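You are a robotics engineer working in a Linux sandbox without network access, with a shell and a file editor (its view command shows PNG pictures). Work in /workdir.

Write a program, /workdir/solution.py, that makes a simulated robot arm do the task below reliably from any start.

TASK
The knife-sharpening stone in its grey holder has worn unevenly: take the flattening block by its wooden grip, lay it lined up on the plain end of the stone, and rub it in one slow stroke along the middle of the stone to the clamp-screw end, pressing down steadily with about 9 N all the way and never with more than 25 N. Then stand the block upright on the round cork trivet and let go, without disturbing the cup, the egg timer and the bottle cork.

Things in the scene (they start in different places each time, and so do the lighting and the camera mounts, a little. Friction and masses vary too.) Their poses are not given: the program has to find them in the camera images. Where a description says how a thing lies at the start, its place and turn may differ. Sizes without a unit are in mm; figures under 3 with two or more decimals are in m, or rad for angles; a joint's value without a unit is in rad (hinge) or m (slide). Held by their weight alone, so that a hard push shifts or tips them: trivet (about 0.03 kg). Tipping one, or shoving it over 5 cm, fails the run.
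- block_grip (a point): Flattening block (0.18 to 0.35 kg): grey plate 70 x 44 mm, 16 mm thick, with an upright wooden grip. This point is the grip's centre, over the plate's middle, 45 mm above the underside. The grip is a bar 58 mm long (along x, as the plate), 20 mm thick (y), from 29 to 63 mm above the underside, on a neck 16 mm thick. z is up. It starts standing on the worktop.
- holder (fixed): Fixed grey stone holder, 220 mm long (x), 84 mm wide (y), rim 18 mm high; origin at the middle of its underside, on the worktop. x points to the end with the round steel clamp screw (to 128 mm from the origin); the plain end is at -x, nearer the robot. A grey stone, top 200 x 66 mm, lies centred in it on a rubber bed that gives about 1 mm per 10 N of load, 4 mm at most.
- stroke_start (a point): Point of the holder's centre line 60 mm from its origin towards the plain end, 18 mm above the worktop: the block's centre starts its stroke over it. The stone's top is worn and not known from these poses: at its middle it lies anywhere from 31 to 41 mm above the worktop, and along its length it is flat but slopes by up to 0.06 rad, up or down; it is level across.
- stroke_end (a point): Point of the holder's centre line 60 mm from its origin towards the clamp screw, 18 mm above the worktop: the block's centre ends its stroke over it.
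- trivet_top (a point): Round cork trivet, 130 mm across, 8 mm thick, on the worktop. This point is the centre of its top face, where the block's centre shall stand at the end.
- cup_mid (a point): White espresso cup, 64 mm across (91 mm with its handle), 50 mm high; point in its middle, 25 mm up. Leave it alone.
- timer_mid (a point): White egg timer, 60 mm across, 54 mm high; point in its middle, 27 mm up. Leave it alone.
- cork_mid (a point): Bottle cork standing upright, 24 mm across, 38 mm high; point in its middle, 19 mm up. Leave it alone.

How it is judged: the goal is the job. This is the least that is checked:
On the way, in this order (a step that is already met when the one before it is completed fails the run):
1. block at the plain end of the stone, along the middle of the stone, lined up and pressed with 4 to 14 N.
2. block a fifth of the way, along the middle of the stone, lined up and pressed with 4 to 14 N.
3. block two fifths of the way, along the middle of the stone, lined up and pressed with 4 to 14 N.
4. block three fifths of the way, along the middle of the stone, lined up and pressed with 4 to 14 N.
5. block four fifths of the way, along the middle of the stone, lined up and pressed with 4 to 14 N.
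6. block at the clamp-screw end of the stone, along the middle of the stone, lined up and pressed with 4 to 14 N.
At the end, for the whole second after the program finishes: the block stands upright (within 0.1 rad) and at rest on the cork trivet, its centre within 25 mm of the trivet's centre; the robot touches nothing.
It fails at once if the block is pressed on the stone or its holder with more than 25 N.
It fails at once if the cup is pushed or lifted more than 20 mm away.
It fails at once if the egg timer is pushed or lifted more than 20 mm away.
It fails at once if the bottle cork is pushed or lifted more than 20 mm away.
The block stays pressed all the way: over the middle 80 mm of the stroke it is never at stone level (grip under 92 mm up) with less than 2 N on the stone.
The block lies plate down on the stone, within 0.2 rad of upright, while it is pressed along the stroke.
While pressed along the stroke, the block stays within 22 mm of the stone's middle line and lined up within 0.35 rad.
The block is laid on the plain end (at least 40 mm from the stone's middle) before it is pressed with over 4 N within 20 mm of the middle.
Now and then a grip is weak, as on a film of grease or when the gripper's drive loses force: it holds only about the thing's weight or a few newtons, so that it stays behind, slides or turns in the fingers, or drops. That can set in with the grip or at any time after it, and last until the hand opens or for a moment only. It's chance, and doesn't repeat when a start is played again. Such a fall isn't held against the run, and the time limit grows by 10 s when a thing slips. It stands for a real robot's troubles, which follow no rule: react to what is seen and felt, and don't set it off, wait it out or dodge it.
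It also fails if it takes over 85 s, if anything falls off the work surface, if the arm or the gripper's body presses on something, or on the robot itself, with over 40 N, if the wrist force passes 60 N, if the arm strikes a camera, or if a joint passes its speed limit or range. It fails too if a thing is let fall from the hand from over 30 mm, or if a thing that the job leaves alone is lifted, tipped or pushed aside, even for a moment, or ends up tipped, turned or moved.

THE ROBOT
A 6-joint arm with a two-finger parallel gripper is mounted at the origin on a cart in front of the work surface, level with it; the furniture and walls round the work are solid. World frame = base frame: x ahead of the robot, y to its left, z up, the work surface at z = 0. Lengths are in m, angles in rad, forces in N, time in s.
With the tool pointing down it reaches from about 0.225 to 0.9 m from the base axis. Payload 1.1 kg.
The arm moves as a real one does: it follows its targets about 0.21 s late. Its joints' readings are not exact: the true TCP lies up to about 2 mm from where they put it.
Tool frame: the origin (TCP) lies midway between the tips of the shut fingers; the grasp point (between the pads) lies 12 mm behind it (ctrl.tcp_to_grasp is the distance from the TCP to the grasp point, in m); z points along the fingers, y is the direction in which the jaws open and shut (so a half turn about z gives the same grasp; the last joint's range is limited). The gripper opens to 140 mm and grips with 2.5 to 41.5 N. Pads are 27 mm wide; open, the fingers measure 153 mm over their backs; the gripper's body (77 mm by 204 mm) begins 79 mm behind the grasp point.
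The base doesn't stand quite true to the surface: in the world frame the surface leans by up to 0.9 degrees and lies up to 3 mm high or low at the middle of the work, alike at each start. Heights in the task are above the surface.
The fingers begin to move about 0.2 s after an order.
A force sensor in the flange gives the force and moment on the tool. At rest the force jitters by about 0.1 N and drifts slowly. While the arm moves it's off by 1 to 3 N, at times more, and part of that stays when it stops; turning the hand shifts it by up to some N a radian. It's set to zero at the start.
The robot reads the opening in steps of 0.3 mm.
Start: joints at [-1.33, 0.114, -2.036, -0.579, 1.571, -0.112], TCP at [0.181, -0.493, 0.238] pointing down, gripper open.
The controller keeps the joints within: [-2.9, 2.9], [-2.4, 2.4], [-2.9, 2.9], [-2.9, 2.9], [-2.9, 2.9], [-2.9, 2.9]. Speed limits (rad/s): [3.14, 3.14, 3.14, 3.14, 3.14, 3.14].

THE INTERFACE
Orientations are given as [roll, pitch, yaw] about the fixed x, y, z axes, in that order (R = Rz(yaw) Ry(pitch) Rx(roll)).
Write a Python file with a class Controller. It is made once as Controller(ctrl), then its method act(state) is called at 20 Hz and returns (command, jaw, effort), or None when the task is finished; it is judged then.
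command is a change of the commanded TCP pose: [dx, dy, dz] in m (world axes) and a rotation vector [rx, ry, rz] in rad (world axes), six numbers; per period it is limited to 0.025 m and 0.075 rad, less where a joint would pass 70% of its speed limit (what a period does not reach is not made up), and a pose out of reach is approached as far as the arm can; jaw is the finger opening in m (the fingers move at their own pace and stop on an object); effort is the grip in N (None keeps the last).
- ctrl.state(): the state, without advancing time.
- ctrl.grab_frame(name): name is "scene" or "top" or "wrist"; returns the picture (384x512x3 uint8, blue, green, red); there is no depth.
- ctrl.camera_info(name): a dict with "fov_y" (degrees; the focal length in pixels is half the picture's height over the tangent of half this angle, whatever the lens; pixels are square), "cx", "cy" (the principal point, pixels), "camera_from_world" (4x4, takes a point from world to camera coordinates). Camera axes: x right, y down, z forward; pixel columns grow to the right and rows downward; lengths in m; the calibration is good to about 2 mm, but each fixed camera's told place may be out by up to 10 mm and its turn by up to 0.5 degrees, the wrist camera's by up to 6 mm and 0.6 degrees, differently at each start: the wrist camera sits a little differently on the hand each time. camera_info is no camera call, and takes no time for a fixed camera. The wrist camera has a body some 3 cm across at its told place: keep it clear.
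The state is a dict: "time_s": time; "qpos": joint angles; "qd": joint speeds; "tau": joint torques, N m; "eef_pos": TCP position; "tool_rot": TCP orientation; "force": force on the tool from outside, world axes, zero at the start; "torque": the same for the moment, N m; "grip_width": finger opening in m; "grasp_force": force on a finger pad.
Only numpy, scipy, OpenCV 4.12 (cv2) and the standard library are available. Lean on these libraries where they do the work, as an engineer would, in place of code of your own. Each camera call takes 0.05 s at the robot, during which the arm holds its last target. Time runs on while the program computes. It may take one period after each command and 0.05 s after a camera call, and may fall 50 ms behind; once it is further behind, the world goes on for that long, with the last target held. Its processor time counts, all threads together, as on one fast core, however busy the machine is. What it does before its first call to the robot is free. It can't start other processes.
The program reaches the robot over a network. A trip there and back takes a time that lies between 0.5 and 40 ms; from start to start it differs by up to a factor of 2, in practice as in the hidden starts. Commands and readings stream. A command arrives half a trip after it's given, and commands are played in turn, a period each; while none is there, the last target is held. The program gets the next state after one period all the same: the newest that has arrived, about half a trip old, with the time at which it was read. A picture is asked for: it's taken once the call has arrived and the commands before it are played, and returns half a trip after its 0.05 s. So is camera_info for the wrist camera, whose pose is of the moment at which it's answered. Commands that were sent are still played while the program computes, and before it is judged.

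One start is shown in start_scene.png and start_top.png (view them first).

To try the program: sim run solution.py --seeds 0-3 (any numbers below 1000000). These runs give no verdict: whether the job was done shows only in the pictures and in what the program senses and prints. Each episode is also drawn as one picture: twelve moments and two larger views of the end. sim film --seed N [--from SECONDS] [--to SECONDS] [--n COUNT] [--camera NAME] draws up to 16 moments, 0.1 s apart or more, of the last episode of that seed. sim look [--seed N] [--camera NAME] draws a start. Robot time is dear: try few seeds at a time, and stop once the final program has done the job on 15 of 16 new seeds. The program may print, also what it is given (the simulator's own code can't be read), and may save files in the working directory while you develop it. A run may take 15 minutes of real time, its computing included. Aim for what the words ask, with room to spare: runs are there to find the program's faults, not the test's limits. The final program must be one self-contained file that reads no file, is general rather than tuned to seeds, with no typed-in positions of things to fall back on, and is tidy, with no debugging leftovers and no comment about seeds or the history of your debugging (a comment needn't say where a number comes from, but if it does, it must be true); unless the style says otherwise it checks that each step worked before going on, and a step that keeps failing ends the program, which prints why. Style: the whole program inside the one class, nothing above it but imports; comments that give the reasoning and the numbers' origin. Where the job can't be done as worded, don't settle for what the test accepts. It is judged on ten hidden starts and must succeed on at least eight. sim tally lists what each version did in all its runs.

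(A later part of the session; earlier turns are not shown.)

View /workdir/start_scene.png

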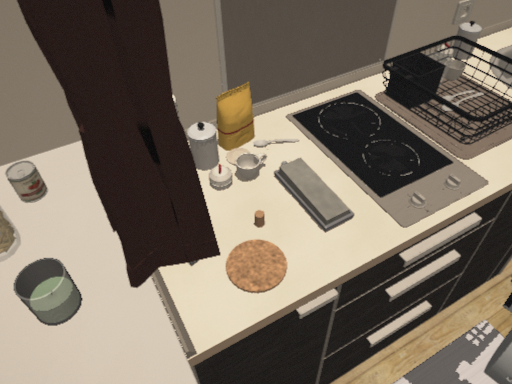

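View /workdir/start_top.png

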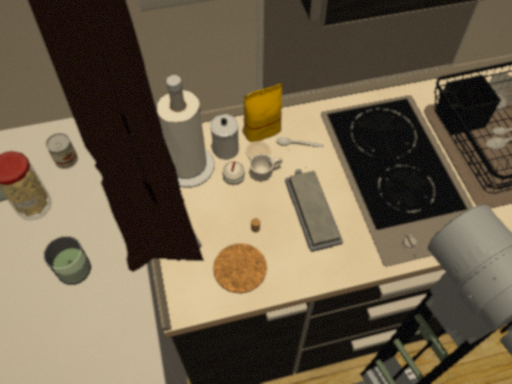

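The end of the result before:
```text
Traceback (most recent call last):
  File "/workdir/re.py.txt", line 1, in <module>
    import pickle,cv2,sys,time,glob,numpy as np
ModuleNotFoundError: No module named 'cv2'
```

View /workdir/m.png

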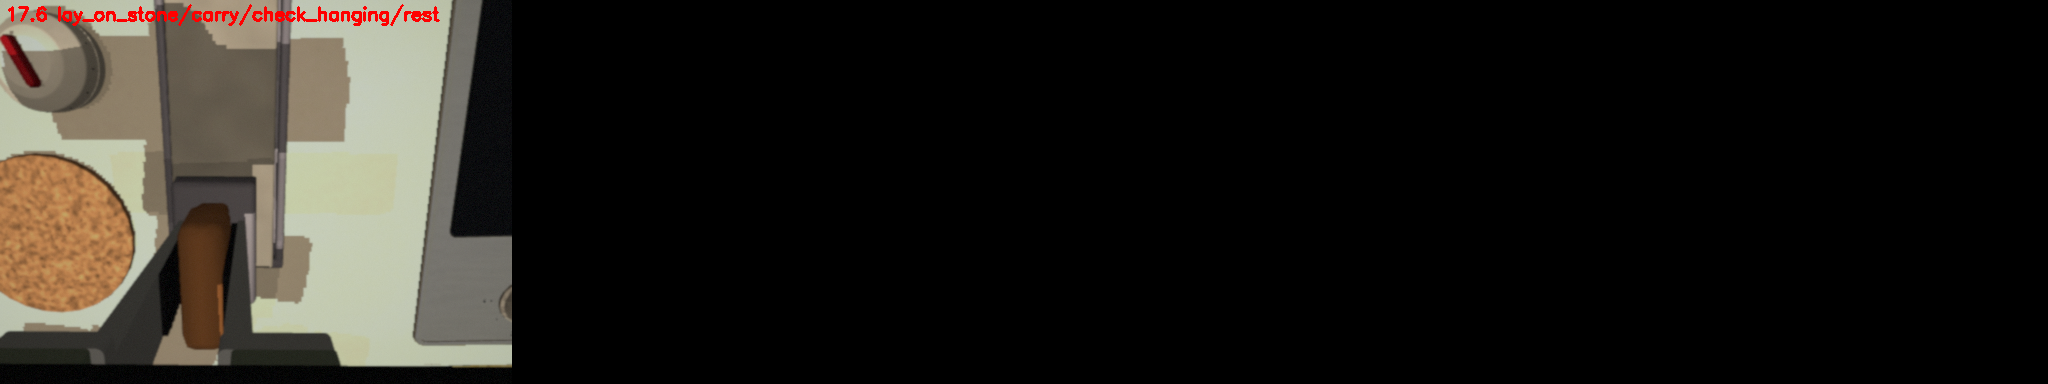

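```bash
cd /workdir; mv re.py.txt replay.py; OMP_NUM_THREADS=1 python3 replay.py
```

View /workdir/m.png

```text
1 R[0. 0. 0.](0.07s). 0,-1 0,-1 -1,-2 -1,-2 -1,-2 -1,-3 -1,-3 -2,-2 -2,-2 -2,-2 -2,-2 -2,-2 -2,-2 -2,-2 -2,-2 -2,-2 -2,-2 -2,-1
2 R[0. 0. 0.](0.06s). -1,-1 -1,-1 . . . -2,0 . . . . -1,-1 -1,-1 -1,-1 0,-2 -1,-1 . -1,-1 .
3 R[ 1.  0. -1.](0.04s). . . . . . . . . . . . . . . . . . .
4 R[-1. -2.  0.](0.04s). . . R[ 1. -1. -4.](0.04s). . . . . . . . . . . . . . . . . . .
5 R[ 0.  0. -2.](0.04s). 1,9 R[ 0.  0. -1.](0.04s). . . . 0,-1 . . 0,-1 0,-1 0,-2 -1,-2 -1,-3 -2,-3 -2,-5 -3,-5 0,-1 0,-1 0,-1 0,-1 0,-1 .
6 R[-1. -1.  2.](0.04s). .
7 R[ 0. -1.  0.](0.05s). . 1,-1 R[-1. -1. -1.](0.04s). 0,2 0,1 0,2 0,2 0,2 0,2 0,2 0,2 0,2 0,2 0,2 0,2 0,2 0,2 0,2 0,2 0,2 0,2
8 R[ 0.  1. -3.](0.04s). . . . . . . . . . -2,-5 0,1 . 0,1 0,1 0,1 . 0,1 0,1 0,1 . 0,1 R[-1.  0.  1.](0.03s). . 0,1
9 R[-1.  0.  0.](0.04s). . . . . . . . 0,-1 . -4,-4 3,1 R[ 0.  0. -1.](0.03s). . . . . . . . . 0,-1 . .
10 R[-1.  0. -1.](0.04s). 1,-1 . . . . . . . . . . . . 0,-1 . . . . .
11 R[ 1.  0. -2.](0.03s). . . . . . . . . . . . . . . . . . . .
12 R[-1. -1.  2.](0.04s). . . . . . . . . . . . . . . . . . . 0,1
13 R[ 1. -1. -2.](0.03s). . . R[ 1. -1. -3.](0.04s). . . . . . . 0,-1 0,-1 0,-1 0,-1 0,-1 0,-1 0,-1 0,-1 0,-1 0,-1 0,-1 0,-1 0,1
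14 RNone(0.04s). RNone(0.04s). R[-2. -1. -4.](0.03s). R[ 1. -1. -5.](0.03s). . .
```

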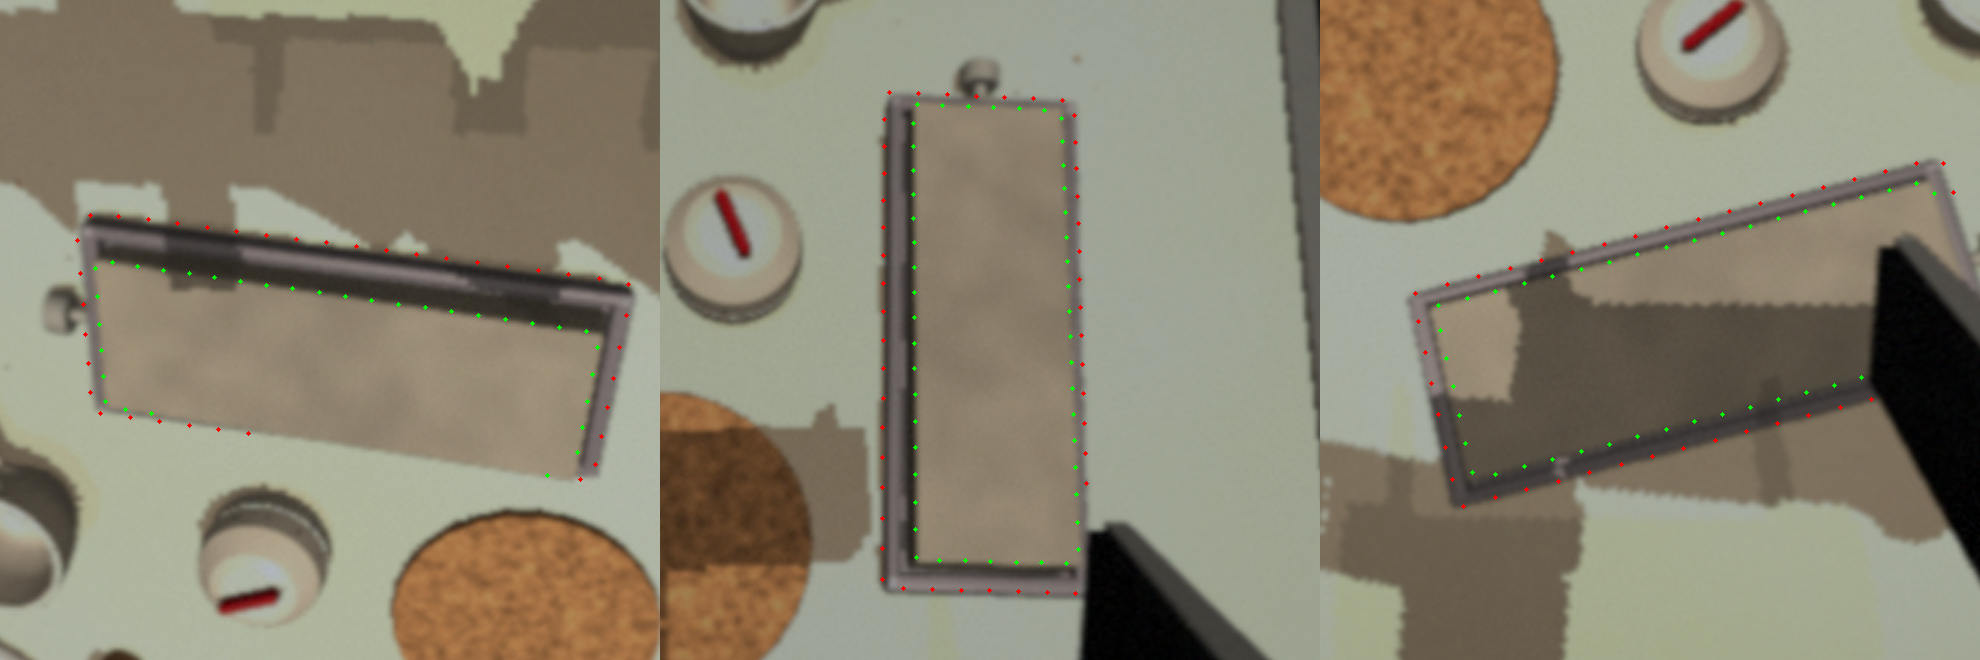

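```bash
cd /workdir; cat > sc.py <<'E'
import pickle,numpy as np
from solution import Controller as C
np.set_printoptions(precision=4,suppress=True,linewidth=200)
for k in range(1,15):
  log,pics,M,K,est=pickle.load(open(f'd/r{k}.pk','rb'))
  c=C.__new__(C);c.mount=M;c.K=K
  vs=[c.make_view(*p[1:4]) for p in pics[:3]];m=c.find_scene(vs)
  print(k,m,np.round([c.match(vs,n)[0] for n in(['trivet'],['holder'],c.BLOCK)],2),c.est['holder'],c.est['stone'],'final slope %.3f'%est['stone'][1],c.est['table'])
E
export OMP_NUM_THREADS=1; python3 sc.py; python3 - <<'E'
s=open('solution.py').read()
def rep(a,b):
    global s
    assert s.count(a)==1,(a,s.count(a)); s=s.replace(a,b)
rep('"dark": -red}','\n                "dark": -(red + green + blue) / 3}')
s=s.replace("[bright]), \n","[bright]),\n")
rep("how dark (in red, where cork is bright as well).","how dark.")
rep('''                self.sighting, shift = shift, None
''','''                fine = [middle + np.arange(-4, 5) * 0.0004 for middle in shift]
                self.sighting, shift = self.bar_shift(view, self.held, *fine), None
''')
rep("xs, zs = np.arange(-20, 21) / 1000","xs, zs = np.arange(-20, 20.1, 0.5) / 1000")
rep("self.bar_shift(view, self.held, xs, np","self.bar_shift(view, self.held, xs[::2], np")
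rep('''("holder", ["holder"], self.GOOD_MATCH),''','''("holder", ["holder"], 0.5),''')
rep("# The trivet's rim is a weak edge: about 0.7 of a full one in dull light.","# In poor light the trivet's and the holder's rims give only about 0.7 of a full edge.")
open('solution.py','w').write(s)
E
echo; python3 sc.py; python3 replay.py; python3 fb.py d/r4.pk d/r7.pk d/r9.pk d/r13.pk | cut -c1-150
```

```text
1 [] [0.7  0.91 0.95] [ 0.4919 -0.0387  0.0629] [ 0.0322 -0.0381] final slope -0.045 [-0.0001 -0.0117 -0.0015]
2 [] [0.74 0.98 0.97] [ 0.5058 -0.042  -0.2714] [ 0.034  -0.0158] final slope -0.017 [ 0.0005 -0.0172 -0.0057]
3 [] [0.94 0.93 0.95] [ 0.571 -0.048 -0.238] [0.0349 0.0237] final slope 0.018 [ 0.0013 -0.0162 -0.0014]
4 [] [0.81 0.95 0.92] [0.6057 0.01   0.2824] [ 0.0384 -0.0501] final slope -0.049 [-0.0004 -0.0092 -0.0025]
5 [] [0.68 0.98 0.93] [ 0.5724 -0.1152  0.0249] [ 0.0305 -0.017 ] final slope -0.063 [-0.0003 -0.0121 -0.0082]
6 [] [0.73 0.93 0.99] [ 0.5534 -0.0891 -0.2732] [0.0329 0.0099] final slope 0.010 [-0.0002 -0.0226 -0.0057]
7 [] [0.72 0.89 0.95] [ 0.5002 -0.083  -0.2212] [ 0.0363 -0.048 ] final slope -0.048 [ 0.0004 -0.0196  0.001 ]
8 [] [0.85 0.94 0.96] [ 0.5711 -0.0696 -0.0639] [0.0345 0.002 ] final slope 0.002 [-0.0001 -0.0161 -0.0025]
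9 [] [0.69 0.96 0.87] [ 0.5515 -0.0701  0.2294] [ 0.0341 -0.0088] final slope -0.019 [ 0.     -0.0113 -0.0003]
10 [] [0.97 0.89 0.98] [ 0.5456 -0.0636  0.2859] [ 0.0323 -0.0311] final slope -0.031 [ 0.0003 -0.0189  0.0004]
11 [] [0.98 0.89 0.94] [0.5297 0.0303 0.0878] [0.0295 0.0348] final slope 0.027 [ 0.001  -0.0161 -0.0069]
12 [] [0.7  0.95 0.92] [ 0.5334 -0.0049 -0.1298] [ 0.0333 -0.0246] final slope -0.026 [ 0.0003 -0.0116 -0.0049]
13 [] [0.71 0.99 0.96] [ 0.5112 -0.0378 -0.1943] [0.0374 0.0044] final slope -0.003 [-0.     -0.0104 -0.0046]
14 [] [0.94 0.72 0.97] [ 0.5821 -0.029  -0.022 ] [ 0.03   -0.0312] final slope -0.031 [-0.0001 -0.0108 -0.0003]

1 [] [0.7  0.87 0.94] [ 0.4919 -0.0387  0.0641] [ 0.0322 -0.0425] final slope -0.045 [-0.0002 -0.0116 -0.0016]
2 [] [0.72 0.97 0.97] [ 0.5054 -0.0419 -0.2735] [ 0.0361 -0.015 ] final slope -0.017 [-0.0006 -0.0144 -0.0053]
3 [] [0.93 0.93 0.95] [ 0.5711 -0.048  -0.2381] [0.0347 0.024 ] final slope 0.018 [ 0.0013 -0.0166 -0.0008]
4 [] [0.81 0.92 0.92] [0.6057 0.01   0.2827] [ 0.0385 -0.0501] final slope -0.049 [-0.0005 -0.0093 -0.0021]
5 [] [0.68 0.97 0.93] [ 0.5724 -0.1151  0.0245] [ 0.0305 -0.0178] final slope -0.063 [-0.0003 -0.0119 -0.0079]
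6 [] [0.73 0.9  0.99] [ 0.5532 -0.0892 -0.2739] [0.0325 0.0139] final slope 0.010 [-0.0002 -0.024  -0.0045]
7 [] [0.72 0.85 0.95] [ 0.5002 -0.083  -0.2211] [ 0.0365 -0.0447] final slope -0.048 [ 0.0003 -0.0193  0.0008]
8 [] [0.85 0.93 0.96] [ 0.5711 -0.0696 -0.064 ] [0.0347 0.0015] final slope 0.002 [-0.0002 -0.0158 -0.0026]
9 [] [0.67 0.92 0.86] [ 0.5516 -0.0699  0.23  ] [ 0.0346 -0.0041] final slope -0.019 [-0.0001 -0.0114 -0.0011]
10 [] [0.97 0.92 0.98] [ 0.5457 -0.0638  0.2865] [ 0.0326 -0.0317] final slope -0.031 [ 0.0001 -0.0198 -0.002 ]
11 [] [0.98 0.92 0.95] [0.5297 0.0302 0.0882] [0.0299 0.0377] final slope 0.027 [ 0.0008 -0.0153 -0.0068]
12 [] [0.7  0.93 0.92] [ 0.5333 -0.0049 -0.1302] [ 0.0331 -0.027 ] final slope -0.026 [ 0.0004 -0.0114 -0.0055]
13 [] [0.7  0.98 0.96] [ 0.5113 -0.0377 -0.1942] [0.0375 0.0055] final slope -0.003 [-0.0001 -0.0103 -0.0041]
14 [] [0.94 0.75 0.97] [ 0.5825 -0.029  -0.0219] [ 0.0305 -0.0359] final slope -0.031 [-0.0003 -0.0087  0.0003]
1 R[ 0.   0.  -0.4](0.05s). . 0,-1 -0,-2 -0,-2 -2,-1 -2,-2 -1,-2 -2,-2 -2,-2 -2,-2 -2,-2 -2,-2 -2,-2 -2,-2 -2,-2 -2,-2 -2,-2 -2,-1
2 R[ 0.   0.4 -1.6](0.04s). . 0,-1 0,-1 0,-1 . 0,-1 0,-1 0,-1 0,-1 0,-1 0,-1 0,-1 0,-1 0,-1 0,-1 0,-1 0,-1 0,-1
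3 R[ 0.6 -0.4  0.2](0.04s). . . . . . . . . . . . . . . . . . .
4 R[-0.6 -1.6 -0.4](0.04s). . . R[ 0.2 -1.4 -2.4](0.04s). . . . . . . . . . . . . . . . . . .
5 R[ 0.8  0.4 -3.2](0.04s). 0,10 R[ 0.4  0.  -1.8](0.04s). . . . . . . . 0,-1 -0,-1 -1,-2 -2,-2 -2,-3 -3,-3 -4,-4 0,-1 . 0,-1 0,-1 . .
6 R[-1.4 -1.4  3.6](0.04s). 0,1
7 R[ 0.8 -0.6 -1.2](0.03s). . . R[-0.2 -0.6 -1.4](0.03s). . . . . . . . . . . . . . . 0,1 . . .
8 R[-0.8  0.6 -1.4](0.03s). . . . . . . . . . -2,-5 0,1 0,1 0,1 0,1 0,1 0,1 0,1 0,1 0,1 0,1 0,1 R[-0.2  0.4 -0.6](0.03s). . .
9 R[-1.   0.  -0.4](0.04s). . . . . . . . . -0,0 -5,-2 4,1 R[ 0.  0. -1.](0.04s). . . . . . . -0,0 -0,0 0,-1 -0,0 .
10 R[-0.6  0.  -1. ](0.04s). . . . . . . 0,-1 0,-1 0,-1 0,-1 0,-1 0,-1 0,-1 0,-1 0,-1 0,-1 0,-1 0,-1 .
11 R[ 0.2 -0.4 -0.4](0.04s). . -0,0 . . . . . . . . . . . -0,0 . . . . -0,0
12 R[ 0.6 -0.6  0.8](0.04s). . -0,0 0,-1 0,-1 -0,0 0,-1 0,-1 0,-1 0,-1 0,-1 0,-1 0,-1 0,-1 0,-1 0,-1 0,-1 0,-1 -0,0 0,0
13 R[ 1.  -0.6 -2.4](0.04s). . . R[ 0.6 -1.  -2.2](0.04s). . . . . 0,-1 0,-1 0,-1 0,-1 0,-1 0,-1 0,-1 0,-1 0,-1 0,-1 0,-1 0,-1 0,-1 0,-1 .
14 RNone(0.03s). RNone(0.03s). R[-2. -1. -4.](0.04s). R[ 0.2 -1.4 -3.8](0.04s). . .
d/r4.pk 10.4 grasp/look/rest [ 0.6482  0.2345  0.     -0.0009 -0.      0.6994] 0.98 [np.float64(0.98), np.float64(0.98)] 0.07
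d/r4.pk 21.8 locate_block/look/rest [ 0.5477 -0.005   0.0415  0.0003  0.049   0.292 ] 0.88 [np.float64(1.0), np.float64(0.57)] 0.07
d/r4.pk 22.8 grasp/look/rest [ 0.5478 -0.0049  0.0414  0.0005  0.0492  0.2913] 0.84 [np.float64(0.96), np.float64(0.71)] 0.06
d/r4.pk 57.8 locate_block/look/rest [ 0.4364  0.1331  0.008  -0.0007  0.0003  0.2955] 0.81 [np.float64(0.74), np.float64(0.87)] 0.73
d/r7.pk 12.1 grasp/look/rest [ 0.514   0.2068  0.     -0.0012  0.0002  0.0854] 0.95 [np.float64(1.0), np.float64(0.91)] 0.06
d/r7.pk 25.7 locate_block/look/rest [ 0.442  -0.0701  0.0392 -0.0038 -0.0471  2.9218] 0.87 [np.float64(0.99), np.float64(0.33)] 0.07
d/r7.pk 28.7 grasp/look/rest [ 0.4426 -0.0693  0.0392 -0.002  -0.047   2.9261] 0.84 [np.float64(0.96), np.float64(0.58)] 0.06
d/r7.pk 62.3 locate_block/look/rest [0.6455 0.0852 0.008  0.0002 0.     2.9187] 0.86 [np.float64(0.84), np.float64(0.89)] 0.73
d/r9.pk 10.4 grasp/look/rest [ 0.5644  0.2538  0.     -0.0002 -0.0002  0.1611] 0.72 [np.float64(0.77), np.float64(0.67)] 0.68
d/r9.pk 35.5 locate_block/look/rest [ 0.539  -0.0804  0.0345 -0.001   0.0189  0.2137] 0.80 [np.float64(0.92), np.float64(0.45)] 0.67
d/r9.pk 36.5 grasp/look/rest [ 0.5388 -0.0804  0.0345 -0.0013  0.019   0.2096] 0.75 [np.float64(0.87), np.float64(0.59)] 0.63
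d/r9.pk 59.4 locate_block/look/rest [ 0.5996  0.0862  0.008  -0.0002  0.      0.2104] 0.83 [np.float64(0.83), np.float64(0.83)] 0.72
d/r13.pk 10.1 grasp/look/rest [ 0.6578  0.1308  0.     -0.0007  0.0001  1.8582] 0.99 [np.float64(1.0), np.float64(0.99)] 0.07
d/r13.pk 21.5 locate_block/look/rest [ 0.4527 -0.0261  0.0377 -0.0009 -0.0025  2.957 ] 0.86 [np.float64(0.98), np.float64(0.31)] 0.07
d/r13.pk 24.0 grasp/look/rest [ 0.4538 -0.0259  0.0377  0.0006 -0.0024  2.9536] 0.88 [np.float64(1.0), np.float64(0.46)] 0.06
d/r13.pk 58.7 locate_block/look/rest [ 0.5211  0.1346  0.008   0.0007 -0.0001  2.9556] 0.87 [np.float64(0.8), np.float64(0.92)] 0.74
```

```bash
cd /workdir; awk 'length>100' solution.py; (cat solution.py wrap.py f3.py; echo LIM=.025) > dev1.py; sim run dev1.py --seeds 1013
```

```text
seed 1013: ran (54.28 s, 0.66 s of it while the program computed)
  peaks (forces smoothed over 0.04 s; joint_speed as a share of its limit): {'wrist_N': 8.96, 'joint_speed': 0.54}
  printed:
     7.6 block [0.5902 0.2699 0.0001 0.     0.0003 1.5372] 0.98
    scene mount[-0.0042  0.0026  0.0024  0.0027  0.0022  0.0005] table[-0.0003 -0.0087  0.0003] trivet[0.4912 0.1106] holder[ 0.5825 -0.029  -0.0219] stone[ 0.0305 -0.0359] block[0.5891 0.2671 0.     0.0003 0.0003 1.5429] [0.94 0.75 0.97]
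    13.8 s: the grip is weak; closing again.
     22.6 down, off by mm [0.6 0.7 0.9] load 9.2
    FAULT 28.6917
    29.0 s: the grip gave way in the stroke; renewing it.
    Stroke: 3.4 to 11.7 N, mean 9.4 N.
     50.5 down, off by mm [ 0.5  0.9 -0.6] load 7.9
     52.9 block [ 0.4884  0.1108  0.008  -0.0009  0.     -0.0221] 0.86
    Done: the block stands 3 mm from the trivet's centre.
    d/r15.pk stroke load min 3.0 mean 8.8 max 11.7 sd 1.74 slope [ 0.0305 -0.0359] q6 max 1.67
    held checks (t:q:shift): 15:hidden 16:hidden 19:0.6:ref-2,-1,-4 19:0.7:ref-2,-1,-3.6 24:0.7: 25:0.6: 26:0.7: 27:0.6: 28:0.6: 29:0.7: 29:0.7:-0.5,0,-1 33:0.6:-2,0,-5 34:0.6: 35:0.6: 36:0.6: 37:0.6: 38:0.6: 39:0.6: 40:0.6: 41:0.6: 42:0.6: 43:0.6: 44:0.6: 46:0.6:
seed 1013 drawn, picture: /workdir/pics/film_44_1013.png
1 run
```

```bash
cd /workdir; for r in 2000-2003 2004-2007 2008-2011 2012-2015; do sim run solution.py --seeds $r | grep -v 'drawn\|printed' | sed 's/(forces smoothed.*limit)//'; done; sim tally | tail -1; python3 - <<'E'
import cv2,glob,numpy as np
t=[]
for s in range(2000,2016):
    im=cv2.imread(glob.glob(f'pics/film_*_{s}.png')[0])
    a=cv2.resize(im[70:200,90:230],(260,240),interpolation=cv2.INTER_CUBIC);b=cv2.resize(im[520:650,990:1130],(260,240),interpolation=cv2.INTER_CUBIC)
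    w=cv2.resize(im[675:,:600],(260,200));c=cv2.resize(im[780:1100,740:1100],(260,200))
    o=np.vstack([np.hstack([a,b]),np.hstack([w,c])]);cv2.putText(o,str(s),(5,20),0,.7,(0,255,0),2);t.append(o)
cv2.imwrite('m.png',np.vstack([np.hstack(t[i:i+4]) for i in range(0,16,4)]))
E
```

View /workdir/m.png

```text
seed 2000: ran (75.32 s, 5.62 s of it while the program computed)
  peaks : {'wrist_N': 7.9, 'joint_speed': 0.54}
    17.3 s: the grip is weak; closing again.
    26.5 s: the stroke needs a square grasp; grasping again.
    Stroke: 8.0 to 10.2 N, mean 8.8 N.
    Stopped: the block is nowhere to be seen standing upright.
seed 2001: ran (49.3 s, 0.62 s of it while the program computed)
  peaks : {'wrist_N': 7.62, 'joint_speed': 0.54}
    14.0 s: the grip is weak; closing again.
    Stroke: 8.2 to 10.4 N, mean 9.1 N.
    Done: the block stands 2 mm from the trivet's centre.
seed 2002: ran (61.99 s, 0.66 s of it while the program computed)
  peaks : {'wrist_N': 8.5, 'joint_speed': 0.54}
    14.6 s: the grip is weak; closing again.
    22.6 s: the stroke needs a square grasp; grasping again.
    Stroke: 8.1 to 10.1 N, mean 8.9 N.
    Done: the block stands 1 mm from the trivet's centre.
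seed 2003: ran (46.83 s, 0.67 s of it while the program computed)
  peaks : {'wrist_N': 7.63, 'joint_speed': 0.54}
    Stroke: 7.8 to 10.5 N, mean 9.1 N.
    Done: the block stands 2 mm from the trivet's centre.
4 run
seed 2004: ran (49.13 s, 0.62 s of it while the program computed)
  peaks : {'wrist_N': 8.32, 'joint_speed': 0.54}
    Stroke: 7.6 to 10.4 N, mean 8.9 N.
    Done: the block stands 2 mm from the trivet's centre.
seed 2005: ran (54.43 s, 0.63 s of it while the program computed)
  peaks : {'wrist_N': 10.02, 'joint_speed': 0.54}
    30.2 s: the grip gave way in the stroke; renewing it.
    Stroke: 7.5 to 11.7 N, mean 8.5 N.
    Done: the block stands 2 mm from the trivet's centre.
seed 2006: ran (59.73 s, 0.63 s of it while the program computed)
  peaks : {'wrist_N': 9.57, 'joint_speed': 0.54}
    31.8 s: the grip gave way in the stroke; renewing it.
    Stroke: 8.2 to 11.4 N, mean 9.3 N.
    Done: the block stands 4 mm from the trivet's centre.
seed 2007: ran (48.58 s, 0.64 s of it while the program computed)
  peaks : {'wrist_N': 8.57, 'joint_speed': 0.54}
    Stroke: 7.8 to 10.5 N, mean 9.0 N.
    Done: the block stands 1 mm from the trivet's centre.
4 run
seed 2008: ran (60.94 s, 0.63 s of it while the program computed)
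  peaks : {'wrist_N': 8.04, 'joint_speed': 0.54}
    21.1 s: the stroke needs a square grasp; grasping again.
    Stroke: 8.2 to 10.8 N, mean 9.0 N.
    Done: the block stands 1 mm from the trivet's centre.
seed 2009: ran (47.48 s, 0.62 s of it while the program computed)
  peaks : {'wrist_N': 8.23, 'joint_speed': 0.54}
    Stroke: 8.0 to 11.2 N, mean 9.0 N.
    Done: the block stands 1 mm from the trivet's centre.
seed 2010: ran (58.75 s, 1.35 s of it while the program computed)
  peaks : {'wrist_N': 8.18, 'joint_speed': 0.54}
    17.3 s: the grip did not hold; grasping again.
    Stroke: 8.0 to 10.5 N, mean 9.0 N.
    Done: the block stands 0 mm from the trivet's centre.
seed 2011: ran (48.35 s, 1.43 s of it while the program computed)
  peaks : {'wrist_N': 8.65, 'joint_speed': 0.54}
    Stroke: 7.5 to 9.8 N, mean 8.9 N.
    Done: the block stands 2 mm from the trivet's centre.
4 run
seed 2012: ran (47.75 s, 0.63 s of it while the program computed)
  peaks : {'wrist_N': 7.78, 'joint_speed': 0.54}
    Stroke: 7.8 to 10.6 N, mean 9.0 N.
    Done: the block stands 1 mm from the trivet's centre.
seed 2013: ran (47.85 s, 0.65 s of it while the program computed)
  peaks : {'wrist_N': 8.91, 'joint_speed': 0.54}
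    Stroke: 8.0 to 10.2 N, mean 9.0 N.
    Done: the block stands 1 mm from the trivet's centre.
seed 2014: ran (69.78 s, 0.72 s of it while the program computed)
  peaks : {'wrist_N': 7.58, 'joint_speed': 0.54}
    14.3 s: the grip is weak; closing again.
    17.4 s: the grip did not hold; grasping again.
    30.7 s: the stroke needs a square grasp; grasping again.
    Stroke: 8.3 to 10.4 N, mean 9.1 N.
    Done: the block stands 2 mm from the trivet's centre.
seed 2015: ran (49.7 s, 1.39 s of it while the program computed)
  peaks : {'wrist_N': 7.45, 'joint_speed': 0.54}
    Stroke: 7.7 to 10.5 N, mean 8.9 N.
    Done: the block stands 1 mm from the trivet's centre.
4 run
version 22, solution.py as it stands: 16 runs, on seeds 2000-2015; peak wrist force 10 N, highest fall 5 mm, largest shift of a thing to be left alone 0 mm
```

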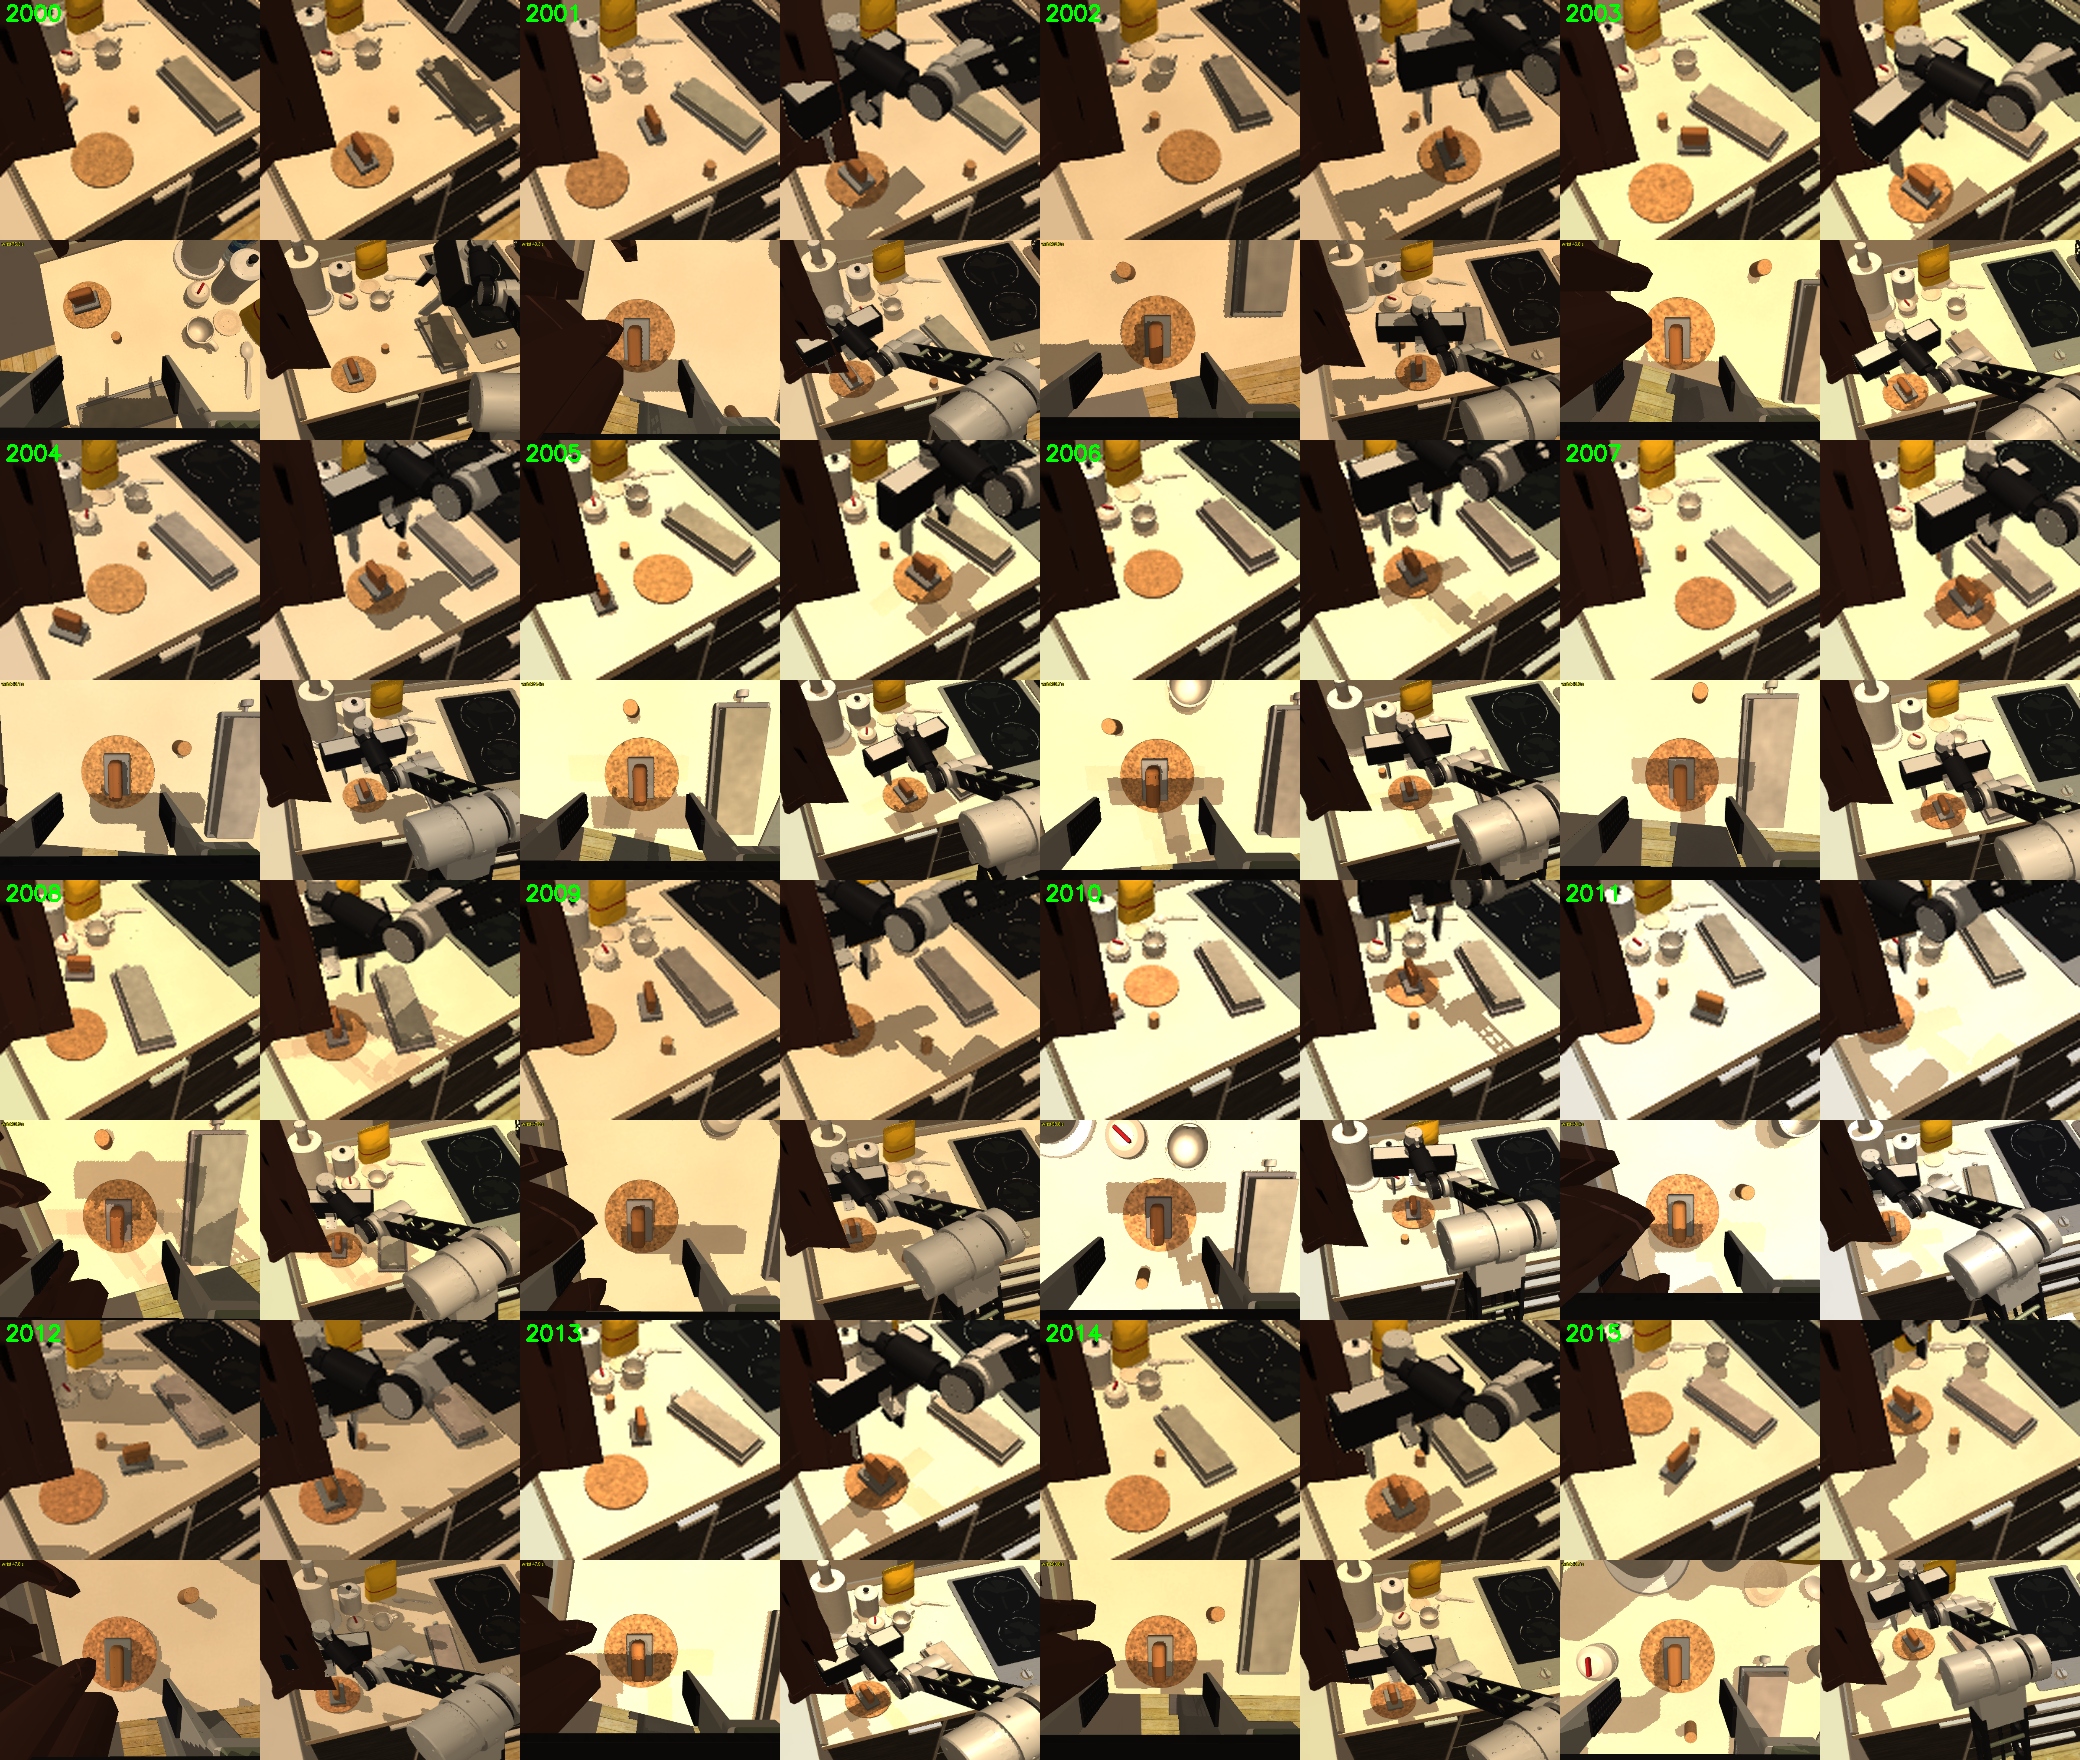

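```bash
cd /workdir; cp solution.py v22.py; cat solution.py wrap.py > dev.py; sim run dev.py --seeds 2000; (cat solution.py wrap.py; echo "    tmax=38") > dev.py; sim run dev.py --seeds 2005-2006; python3 show.py d/r16.pk 10000 0 16
```

View /workdir/m.png

```text
seed 2000: ran (73.72 s, 5.52 s of it while the program computed)
  peaks (forces smoothed over 0.04 s; joint_speed as a share of its limit): {'wrist_N': 7.89, 'joint_speed': 0.54}
  printed:
     7.5 block [ 0.6351  0.1965 -0.0001 -0.0004  0.0002  2.0003] 0.77
     7.5 block [ 0.6351  0.1964 -0.0001 -0.0003  0.0002  2.0017] 0.77
    scene mount[-0.0019  0.0011 -0.0004  0.0033  0.0015  0.0002] table[ 0.0002 -0.0141 -0.0005] trivet[0.4657 0.1829] holder[ 0.4998 -0.0979  0.0166] stone[0.0371 0.0105] block[ 0.6342  0.1951 -0.      0.0003  0.0004  2.0059] [0.53 0.89 0.74]
     13.7 block [0.6354 0.194  0.     0.0004 0.0002 2.0181] 0.73
     24.8 down, off by mm [ 0.2  0.2 -0.3] load 2.8
    24.8 s: the stroke needs a square grasp; grasping again.
     26.8 block [ 0.4404 -0.0983  0.0365 -0.0003 -0.0107  0.0099] 0.71
     26.8 block [ 0.4404 -0.0983  0.0365 -0.0002 -0.0107  0.0108] 0.71
     26.8 block [ 0.4404 -0.0983  0.0365 -0.0002 -0.0107  0.0108] 0.71
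     28.1 block [ 0.4406 -0.0982  0.0365 -0.0004 -0.0104  0.0187] 0.52
     36.9 down, off by mm [ 0.9  0.  -0.6] load 8.6
    Stroke: 7.7 to 10.3 N, mean 8.8 N.
     59.9 down, off by mm [0.8 0.5 0.4] load 6.4
     62.2 block [ 0.4666  0.1838  0.008  -0.0006  0.0002  0.0211] 0.48
     62.2 block [ 0.4666  0.1838  0.008  -0.0005  0.0002  0.0199] 0.47
     70.7 block [ 0.465   0.1834  0.0079  0.0005 -0.0002  0.0086] 0.48
     70.7 block [ 0.465   0.1834  0.0079  0.0005 -0.0002  0.0076] 0.48
    Stopped: the block is nowhere to be seen standing upright.
    d/r16.pk stroke load min 7.7 mean 8.8 max 10.3 sd 0.41 slope [ 0.0371 -0.0065] q6 max 1.67
    held checks (t:q:shift): 17:0.6:ref-1,-1,1 17:0.6:ref-0.2,-0.6,-0.2 18:0.6: 21:0.6: 31:0.6:ref-1,-1,1 31:0.6:ref0.2,-0.6,-0.6 32:0.6: 33:0.6: 38:0.6: 39:0.6: 40:0.6: 41:0.6: 42:0.6: 43:0.6: 44:0.6: 45:0.6: 46:0.6: 47:0.6: 48:0.6: 49:0.6: 50:0.6: 51:0.6: 52:0.6: 53:0.6: 56:0.5:
seed 2000 drawn, picture: /workdir/pics/film_61_2000.png
1 run
seed 2005: ran (39.38 s, 0.67 s of it while the program computed)
  peaks (forces smoothed over 0.04 s; joint_speed as a share of its limit): {'wrist_N': 8.89, 'joint_speed': 0.54}
  printed:
     7.6 block [ 0.5028  0.2189  0.     -0.0007 -0.0001  3.015 ] 0.98
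    scene mount[ 0.0023 -0.0014  0.0012  0.0025  0.0029 -0.0022] table[-0.0001 -0.018  -0.0033] trivet[0.4839 0.076 ] holder[ 0.5286 -0.0768  0.2486] stone[ 0.0341 -0.0102] block[ 0.5031  0.2169 -0.     -0.0002  0.      3.0223] [0.98 0.95 0.97]
     10.7 block [0.5045 0.2165 0.     0.0004 0.0002 3.0242] 0.97
     21.9 down, off by mm [0.5 0.3 0.1] load 8.6
    Stroke: 7.6 to 10.3 N, mean 8.9 N.
    d/r18.pk stroke load min 7.6 mean 8.9 max 10.3 sd 0.45 slope [ 0.0341 -0.016 ] q6 max 1.67
    held checks (t:q:shift): 14:0.8:ref0,-1,-1 14:0.9:ref-1.2,-1.4,0.6 15:0.9: 18:0.9: 23:0.8: 24:0.9: 25:0.9: 26:0.9: 27:0.9: 28:0.8: 29:0.9: 30:0.9:-0.5,0,0 31:0.9:-0.5,0,0 32:0.9: 33:0.9:-0.5,0,0 34:0.9: 35:0.9: 36:0.9: 37:0.8:
seed 2006: ran (39.33 s, 0.72 s of it while the program computed)
  peaks (forces smoothed over 0.04 s; joint_speed as a share of its limit): {'wrist_N': 8.67, 'joint_speed': 0.54}
  printed:
     7.6 block [ 0.6153  0.2589  0.0001 -0.0002  0.0003  0.4972] 0.99
    scene mount[-0.0045  0.0024  0.0009 -0.0024 -0.0041 -0.0013] table[ 0.0003 -0.0129 -0.0005] trivet[0.5389 0.1178] holder[ 0.5281 -0.1083 -0.0722] stone[ 0.0369 -0.0461] block[ 0.6143  0.2552  0.     -0.0009  0.0004  0.4902] [0.98 0.94 0.96]
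     10.4 block [ 0.6166  0.2528 -0.     -0.0001 -0.0003  0.4699] 0.94
     22.4 down, off by mm [ 0.6  0.6 -1.6] load 8.3
    Stroke: 8.1 to 10.4 N, mean 9.0 N.
    d/r17.pk stroke load min 8.1 mean 9.0 max 10.4 sd 0.37 slope [ 0.0369 -0.0427] q6 max 1.67
    held checks (t:q:shift): 14:0.7:ref-1,0,0 14:0.7:ref-0.6,0,-0.4 15:0.7: 18:0.7: 23:0.7: 24:0.7: 26:0.7: 27:0.7: 28:0.7: 29:0.7: 30:0.7: 31:0.7: 32:0.7: 33:0.7: 34:0.7: 35:0.7: 36:0.7: 37:0.7: 38:0.7:
seed 2005 drawn, picture: /workdir/pics/film_63_2005.png
seed 2006 drawn, picture: /workdir/pics/film_63_2006.png
2 run
0.01 survey/survey_views [ 181.2 -491.9  237.7] [-0.1  0.1  0. ] L0.0 w139.6 g0.0
```

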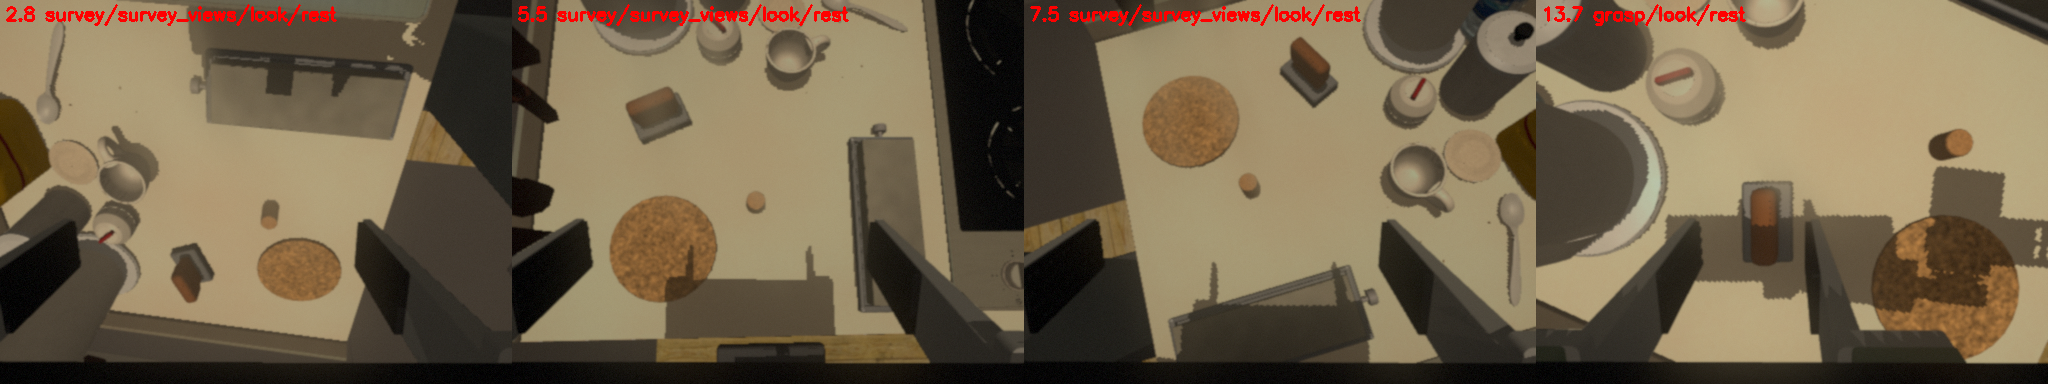

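```bash
cd /workdir; cmp solution.py v22.py && echo unchanged; sed -n 295,505p solution.py; grep -n -i 'seed\|open(\|pickle\|debug' solution.py; mkdir -p dev && mv *.py *.pk looks.txt m.png m2.png d dev/ && mv dev/solution.py . ; rm -rf __pycache__; ls; sim tally | grep 'as it stands'
```

```text
unchanged
        yield from self.close(width, lambda: self.press_step(self.PRESS))
        self.slipped()  # takes note of how far the fingers went down

    def stand_on_trivet(self):
        """Any turn will do there: the least one that keeps the hand clear of the back."""
        centre = self.frame("trivet") @ self.pose((0, 0, self.TRIVET_TOP))
        goals = [centre @ self.pose(rpy=(0, 0, self.yaw_of(self.block()) + turn))
                 for turn in sorted(np.arange(-0.9, 0.91, 0.1), key=abs)]
        goal = min(goals, key=lambda T: max(self.extent(T @ np.linalg.inv(self.held)),
                                            self.HAND_X_MAX))
        yield from self.carry(goal)
        yield from self.set_down(goal, 4.0)

    def let_go(self):
        """Open just a little until the hand has risen: tips resting on the plate would drag it."""
        if self.held is not None:
            self.est["block"] = self.block_values(self.block())
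        self.held, self.width = None, 0.0
        self.jaw, self.effort = max(self.state["grip_width"], 0.020) + 0.006, self.GRIP
        yield from self.rest(0.4)
        yield from self.move(self.raised(self.target, 0.006))
        self.jaw += 0.020
        rise = max(self.LOOK_HEIGHT - self.target[2, 3], 0)
        yield from self.move(self.raised(self.target, rise), 0.15)
        self.jaw = 0.10  # out of the camera's way

    # -------------------------------------------------------------------- motion

    def tool(self):
        return self.pose(self.state["eef_pos"], self.state["tool_rot"])

    def block(self):
        """Where the held block is being sent."""
        return self.target @ self.held

    def extent(self, tool):
        """How far ahead (x) the gripper's body and the wrist camera reach at this tool pose."""
        body = self.apply(tool, self.box(0.077, 0.204, -0.17, -0.091))
        camera = (tool @ np.linalg.inv(self.mount))[0, 3] + 0.015
        return max(body[:, 0].max(), camera)

    def step(self, target=None):
        """One period: send the change from the last target, then check the block is still held."""
        target = self.target if target is None else target
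        turn = Rotation.from_matrix(target[:3, :3] @ self.target[:3, :3].T).as_rotvec()
        command = np.append(target[:3, 3] - self.target[:3, 3], turn)
        self.target = target
        yield command, self.jaw, self.effort
        if self.state["grip_width"] < self.width - 0.008:
            raise self.Setback("the block fell out of the fingers")

    def rest(self, seconds=0.6):
        """Hold still; returns the force reading, averaged once the arm has caught up."""
        forces = []
        for _ in range(round(seconds / self.DT)):
            yield from self.step()
            forces.append(self.state["force"])
        return np.mean(forces[len(forces) // 2:], axis=0)

    def move(self, goal, speed=0.3, guard=False):
        """A smooth move at a peak speed. A guarded one turns back if it meets something."""
        start, force = self.target, np.array(self.state["force"])
        shift = goal[:3, 3] - start[:3, 3]
        # The turn about the vertical goes by way of straight ahead, within the last joint's range.
        spin = self.yaw_of(goal) - self.yaw_of(start)
        spun = self.pose(rpy=(0, 0, spin)) @ start
        tilt = Rotation.from_matrix(spun[:3, :3].T @ goal[:3, :3]).as_rotvec()
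        # 1.3 rad/s is within the 0.075 rad a period; the smoothstep peaks at 1.5 times its mean.
        seconds = 1.5 * max(np.linalg.norm(shift) / speed,
                            (abs(spin) + np.linalg.norm(tilt) / 2) / 1.3,
                            np.linalg.norm(tilt) / 0.9, 0.25)
        extents = np.array([self.extent(start), self.extent(goal)])
        for u in np.linspace(0, 1, int(seconds / self.DT) + 2)[1:]:
            u = u * u * (3 - 2 * u)
            T = self.pose(rpy=(0, 0, u * spin)) @ start
            T[:3, :3] = T[:3, :3] @ Rotation.from_rotvec(u * tilt).as_matrix()
            T[:3, 3] = start[:3, 3] + u * shift
            # A turning hand's corners swing out: keep them from the back, except near the ends.
            limit = max(self.HAND_X_MAX, *(extents - 0.2 * np.array([u, 1 - u])))
            T[0, 3] -= max(self.extent(T) - limit, 0)
            yield from self.step(T)
            if guard and np.linalg.norm(self.state["force"] - force) > 10:
                yield from self.back_off()
                raise self.Setback("the hand met something on its way down")

    def back_off(self):
        """Take the target back to the height at which the arm was stopped."""
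        while (gap := self.state["eef_pos"][2] - self.target[2, 3]) > 0.0005:
            yield from self.step(self.raised(self.target, min(gap, 0.02)))

    def move_block(self, goal, speed, guard=False):
        yield from self.move(goal @ np.linalg.inv(self.held), speed, guard)

    def load(self):
        """Force of the block on what it stands on, its own weight included."""
        return (self.state["force"] - self.tare) @ self.frame("stone")[:3, 2]

    def press_step(self, force, velocity=(0, 0, 0), target=None):
        """One period of force control: sink or rise in proportion to the force's error."""
        target = self.target if target is None else target
        sink = np.clip(self.FORCE_GAIN * (force - self.load()), -0.008, 0.004)
        yield from self.step(self.pose((np.array(velocity) - (0, 0, sink)) * self.DT) @ target)

    def press(self, force):
        """Sink until the force is reached and steady. Far from it, sink at a safe 3 mm/s."""
        top, steady = self.target[2, 3], 0
        for _ in range(round(12 / self.DT)):
            yield from self.press_step(force if self.load() > 1.5 else max(force, self.PRESS))
            steady = steady + 1 if -1.5 < self.load() - force < 4 else 0
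            if steady >= 5:
                return
            if top - self.target[2, 3] > 0.022:
                break
        raise self.Setback("the block could not be pressed down")

    def look(self):
        yield from self.rest(0.45)
        return self.snap()

    def weak(self):
        """A sound grip reads the full force that was ordered."""
        return self.state["grasp_force"] < 0.8 * self.GRIP

    def shift_in_hand(self):
        """How far the block has slid between the pads (tool frame); zero if it can't be seen.

        What is left of the camera's error shows as a few mm of shift. That is taken from the
        first clear picture of a grasp: the curtain may hide the block at the start.
        """
        view = self.snap()
        xs, zs = np.arange(-20, 20.1, 0.5) / 1000, np.arange(-9, 36) / 1000
        if self.sighting is None:
            shift = self.bar_shift(view, self.held, xs[::2], np.arange(-4, 5) / 1000, zs)
            if shift is not None and abs(shift[0]) < self.SLIP and shift[2] < self.SLIP:
                fine = [middle + np.arange(-4, 5) * 0.0004 for middle in shift]
                self.sighting, shift = self.bar_shift(view, self.held, *fine), None
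        else:
            shift = self.bar_shift(view, self.pose(self.sighting) @ self.held, xs, 0, zs)
        return np.zeros(3) if shift is None else shift * (1, 0, 1)

    def slipped(self, hanging=False):
        """Whether the grip is weak or the block has slid; if so, its new place is taken over."""
        shift = self.shift_in_hand()
        if hanging:  # it can't have risen, and believing so would drive it into the surface
            shift[2] = max(shift[2], 0)
        if np.linalg.norm(shift) < self.SLIP and not self.weak():
            return False
        self.held = self.pose(shift) @ self.held
        return True

    # ------------------------------------------------------------------ geometry

    @staticmethod
    def pose(xyz=(0, 0, 0), rpy=(0, 0, 0)):
        T = np.eye(4)
        T[:3, :3] = Rotation.from_euler("xyz", rpy).as_matrix()
        T[:3, 3] = xyz
        return T

    @staticmethod
    def apply(T, points):
        return points @ T[:3, :3].T + T[:3, 3]

    def raised(self, T, height):
        return self.pose((0, 0, height)) @ T

    @staticmethod
    def yaw_of(T):
        return np.arctan2(T[1, 0], T[0, 0])

    @staticmethod
    def box(length, width, low, high):
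        return np.array(list(itertools.product(
            (-length / 2, length / 2), (-width / 2, width / 2), (low, high))))

    def build_model(self):
        """The things as convex solids, and the unknowns that place them."""
        turn = np.linspace(0, 2 * np.pi, 48, endpoint=False)
        disc = np.array([(0.065 * np.cos(a), 0.065 * np.sin(a), z)
                         for a in turn for z in (0, self.TRIVET_TOP)])
        # The bar's edges are rounded, by about 6 mm in the pictures: a smaller box plus a ball.
        ball = np.array([d for d in itertools.product((-1, 0, 1), repeat=3) if any(d)], float)
        ball *= 0.006 / np.linalg.norm(ball, axis=1, keepdims=True)
        bar = (self.box(0.046, 0.008, 0.035, 0.057)[:, None] + ball).reshape(-1, 3)
        # name: (frame, corners, cue that is higher inside the outline, solids that hide it)
        self.solids = {
            "trivet": ("trivet", disc, "wood", ()),
            "holder": ("holder", self.box(0.220, 0.084, 0, 0.018), "dark", ("stone",)),
            "stone": ("stone", self.box(0.200, 0.066, 0, 0)[::2], "dark", ()),
            "bar": ("block", bar, "wood", ("neck",)),
            "held bar": ("block", bar, "wood", ()),  # seen from above, it covers the neck
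            "neck": ("block", self.box(0.046, 0.016, 0.016, 0.030), "wood", ()),
            "plate": ("block", self.box(0.070, 0.044, 0, 0.016), "dark", ("bar", "neck")),
        }
        # name: (expected value, spread). Spreads are of the order of the task's tolerances;
        # a spread of 1 leaves the value free.
        self.prior = {
            "mount": (np.zeros(6), [0.003] * 3 + [0.005] * 3),  # error of the wrist camera's pose
            "table": (np.zeros(3), [0.002, 0.008, 0.008]),      # height, roll, pitch
            "fringe": (np.zeros(2), [0.5, 0.5]),                # px by which blur grows an outline
            "trivet": (np.zeros(2), [1, 1]),                    # x, y
            "holder": (np.zeros(3), [1, 1, 1]),                 # x, y, yaw
            "stone": (np.array([0.036, 0]), [0.005, 0.05]),     # height, rise along x
            "block": (np.zeros(6), [1, 1, 2e-4, 2e-3, 2e-3, 1]),  # xyz, rpy: it starts standing
        }
        self.est = {name: mean.copy() for name, (mean, _) in self.prior.items()}

    def frame(self, name, est=None):
        """World pose of a thing. Its unknowns are measured from the (leaning) worktop."""
        est = est or self.est
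        value = est[name]
dev
pics
solution.py
start_scene.png
start_top.png
version 22, solution.py as it stands: 16 runs, on seeds 2000-2015; peak wrist force 10 N, highest fall 5 mm, largest shift of a thing to be left alone 0 mm
```

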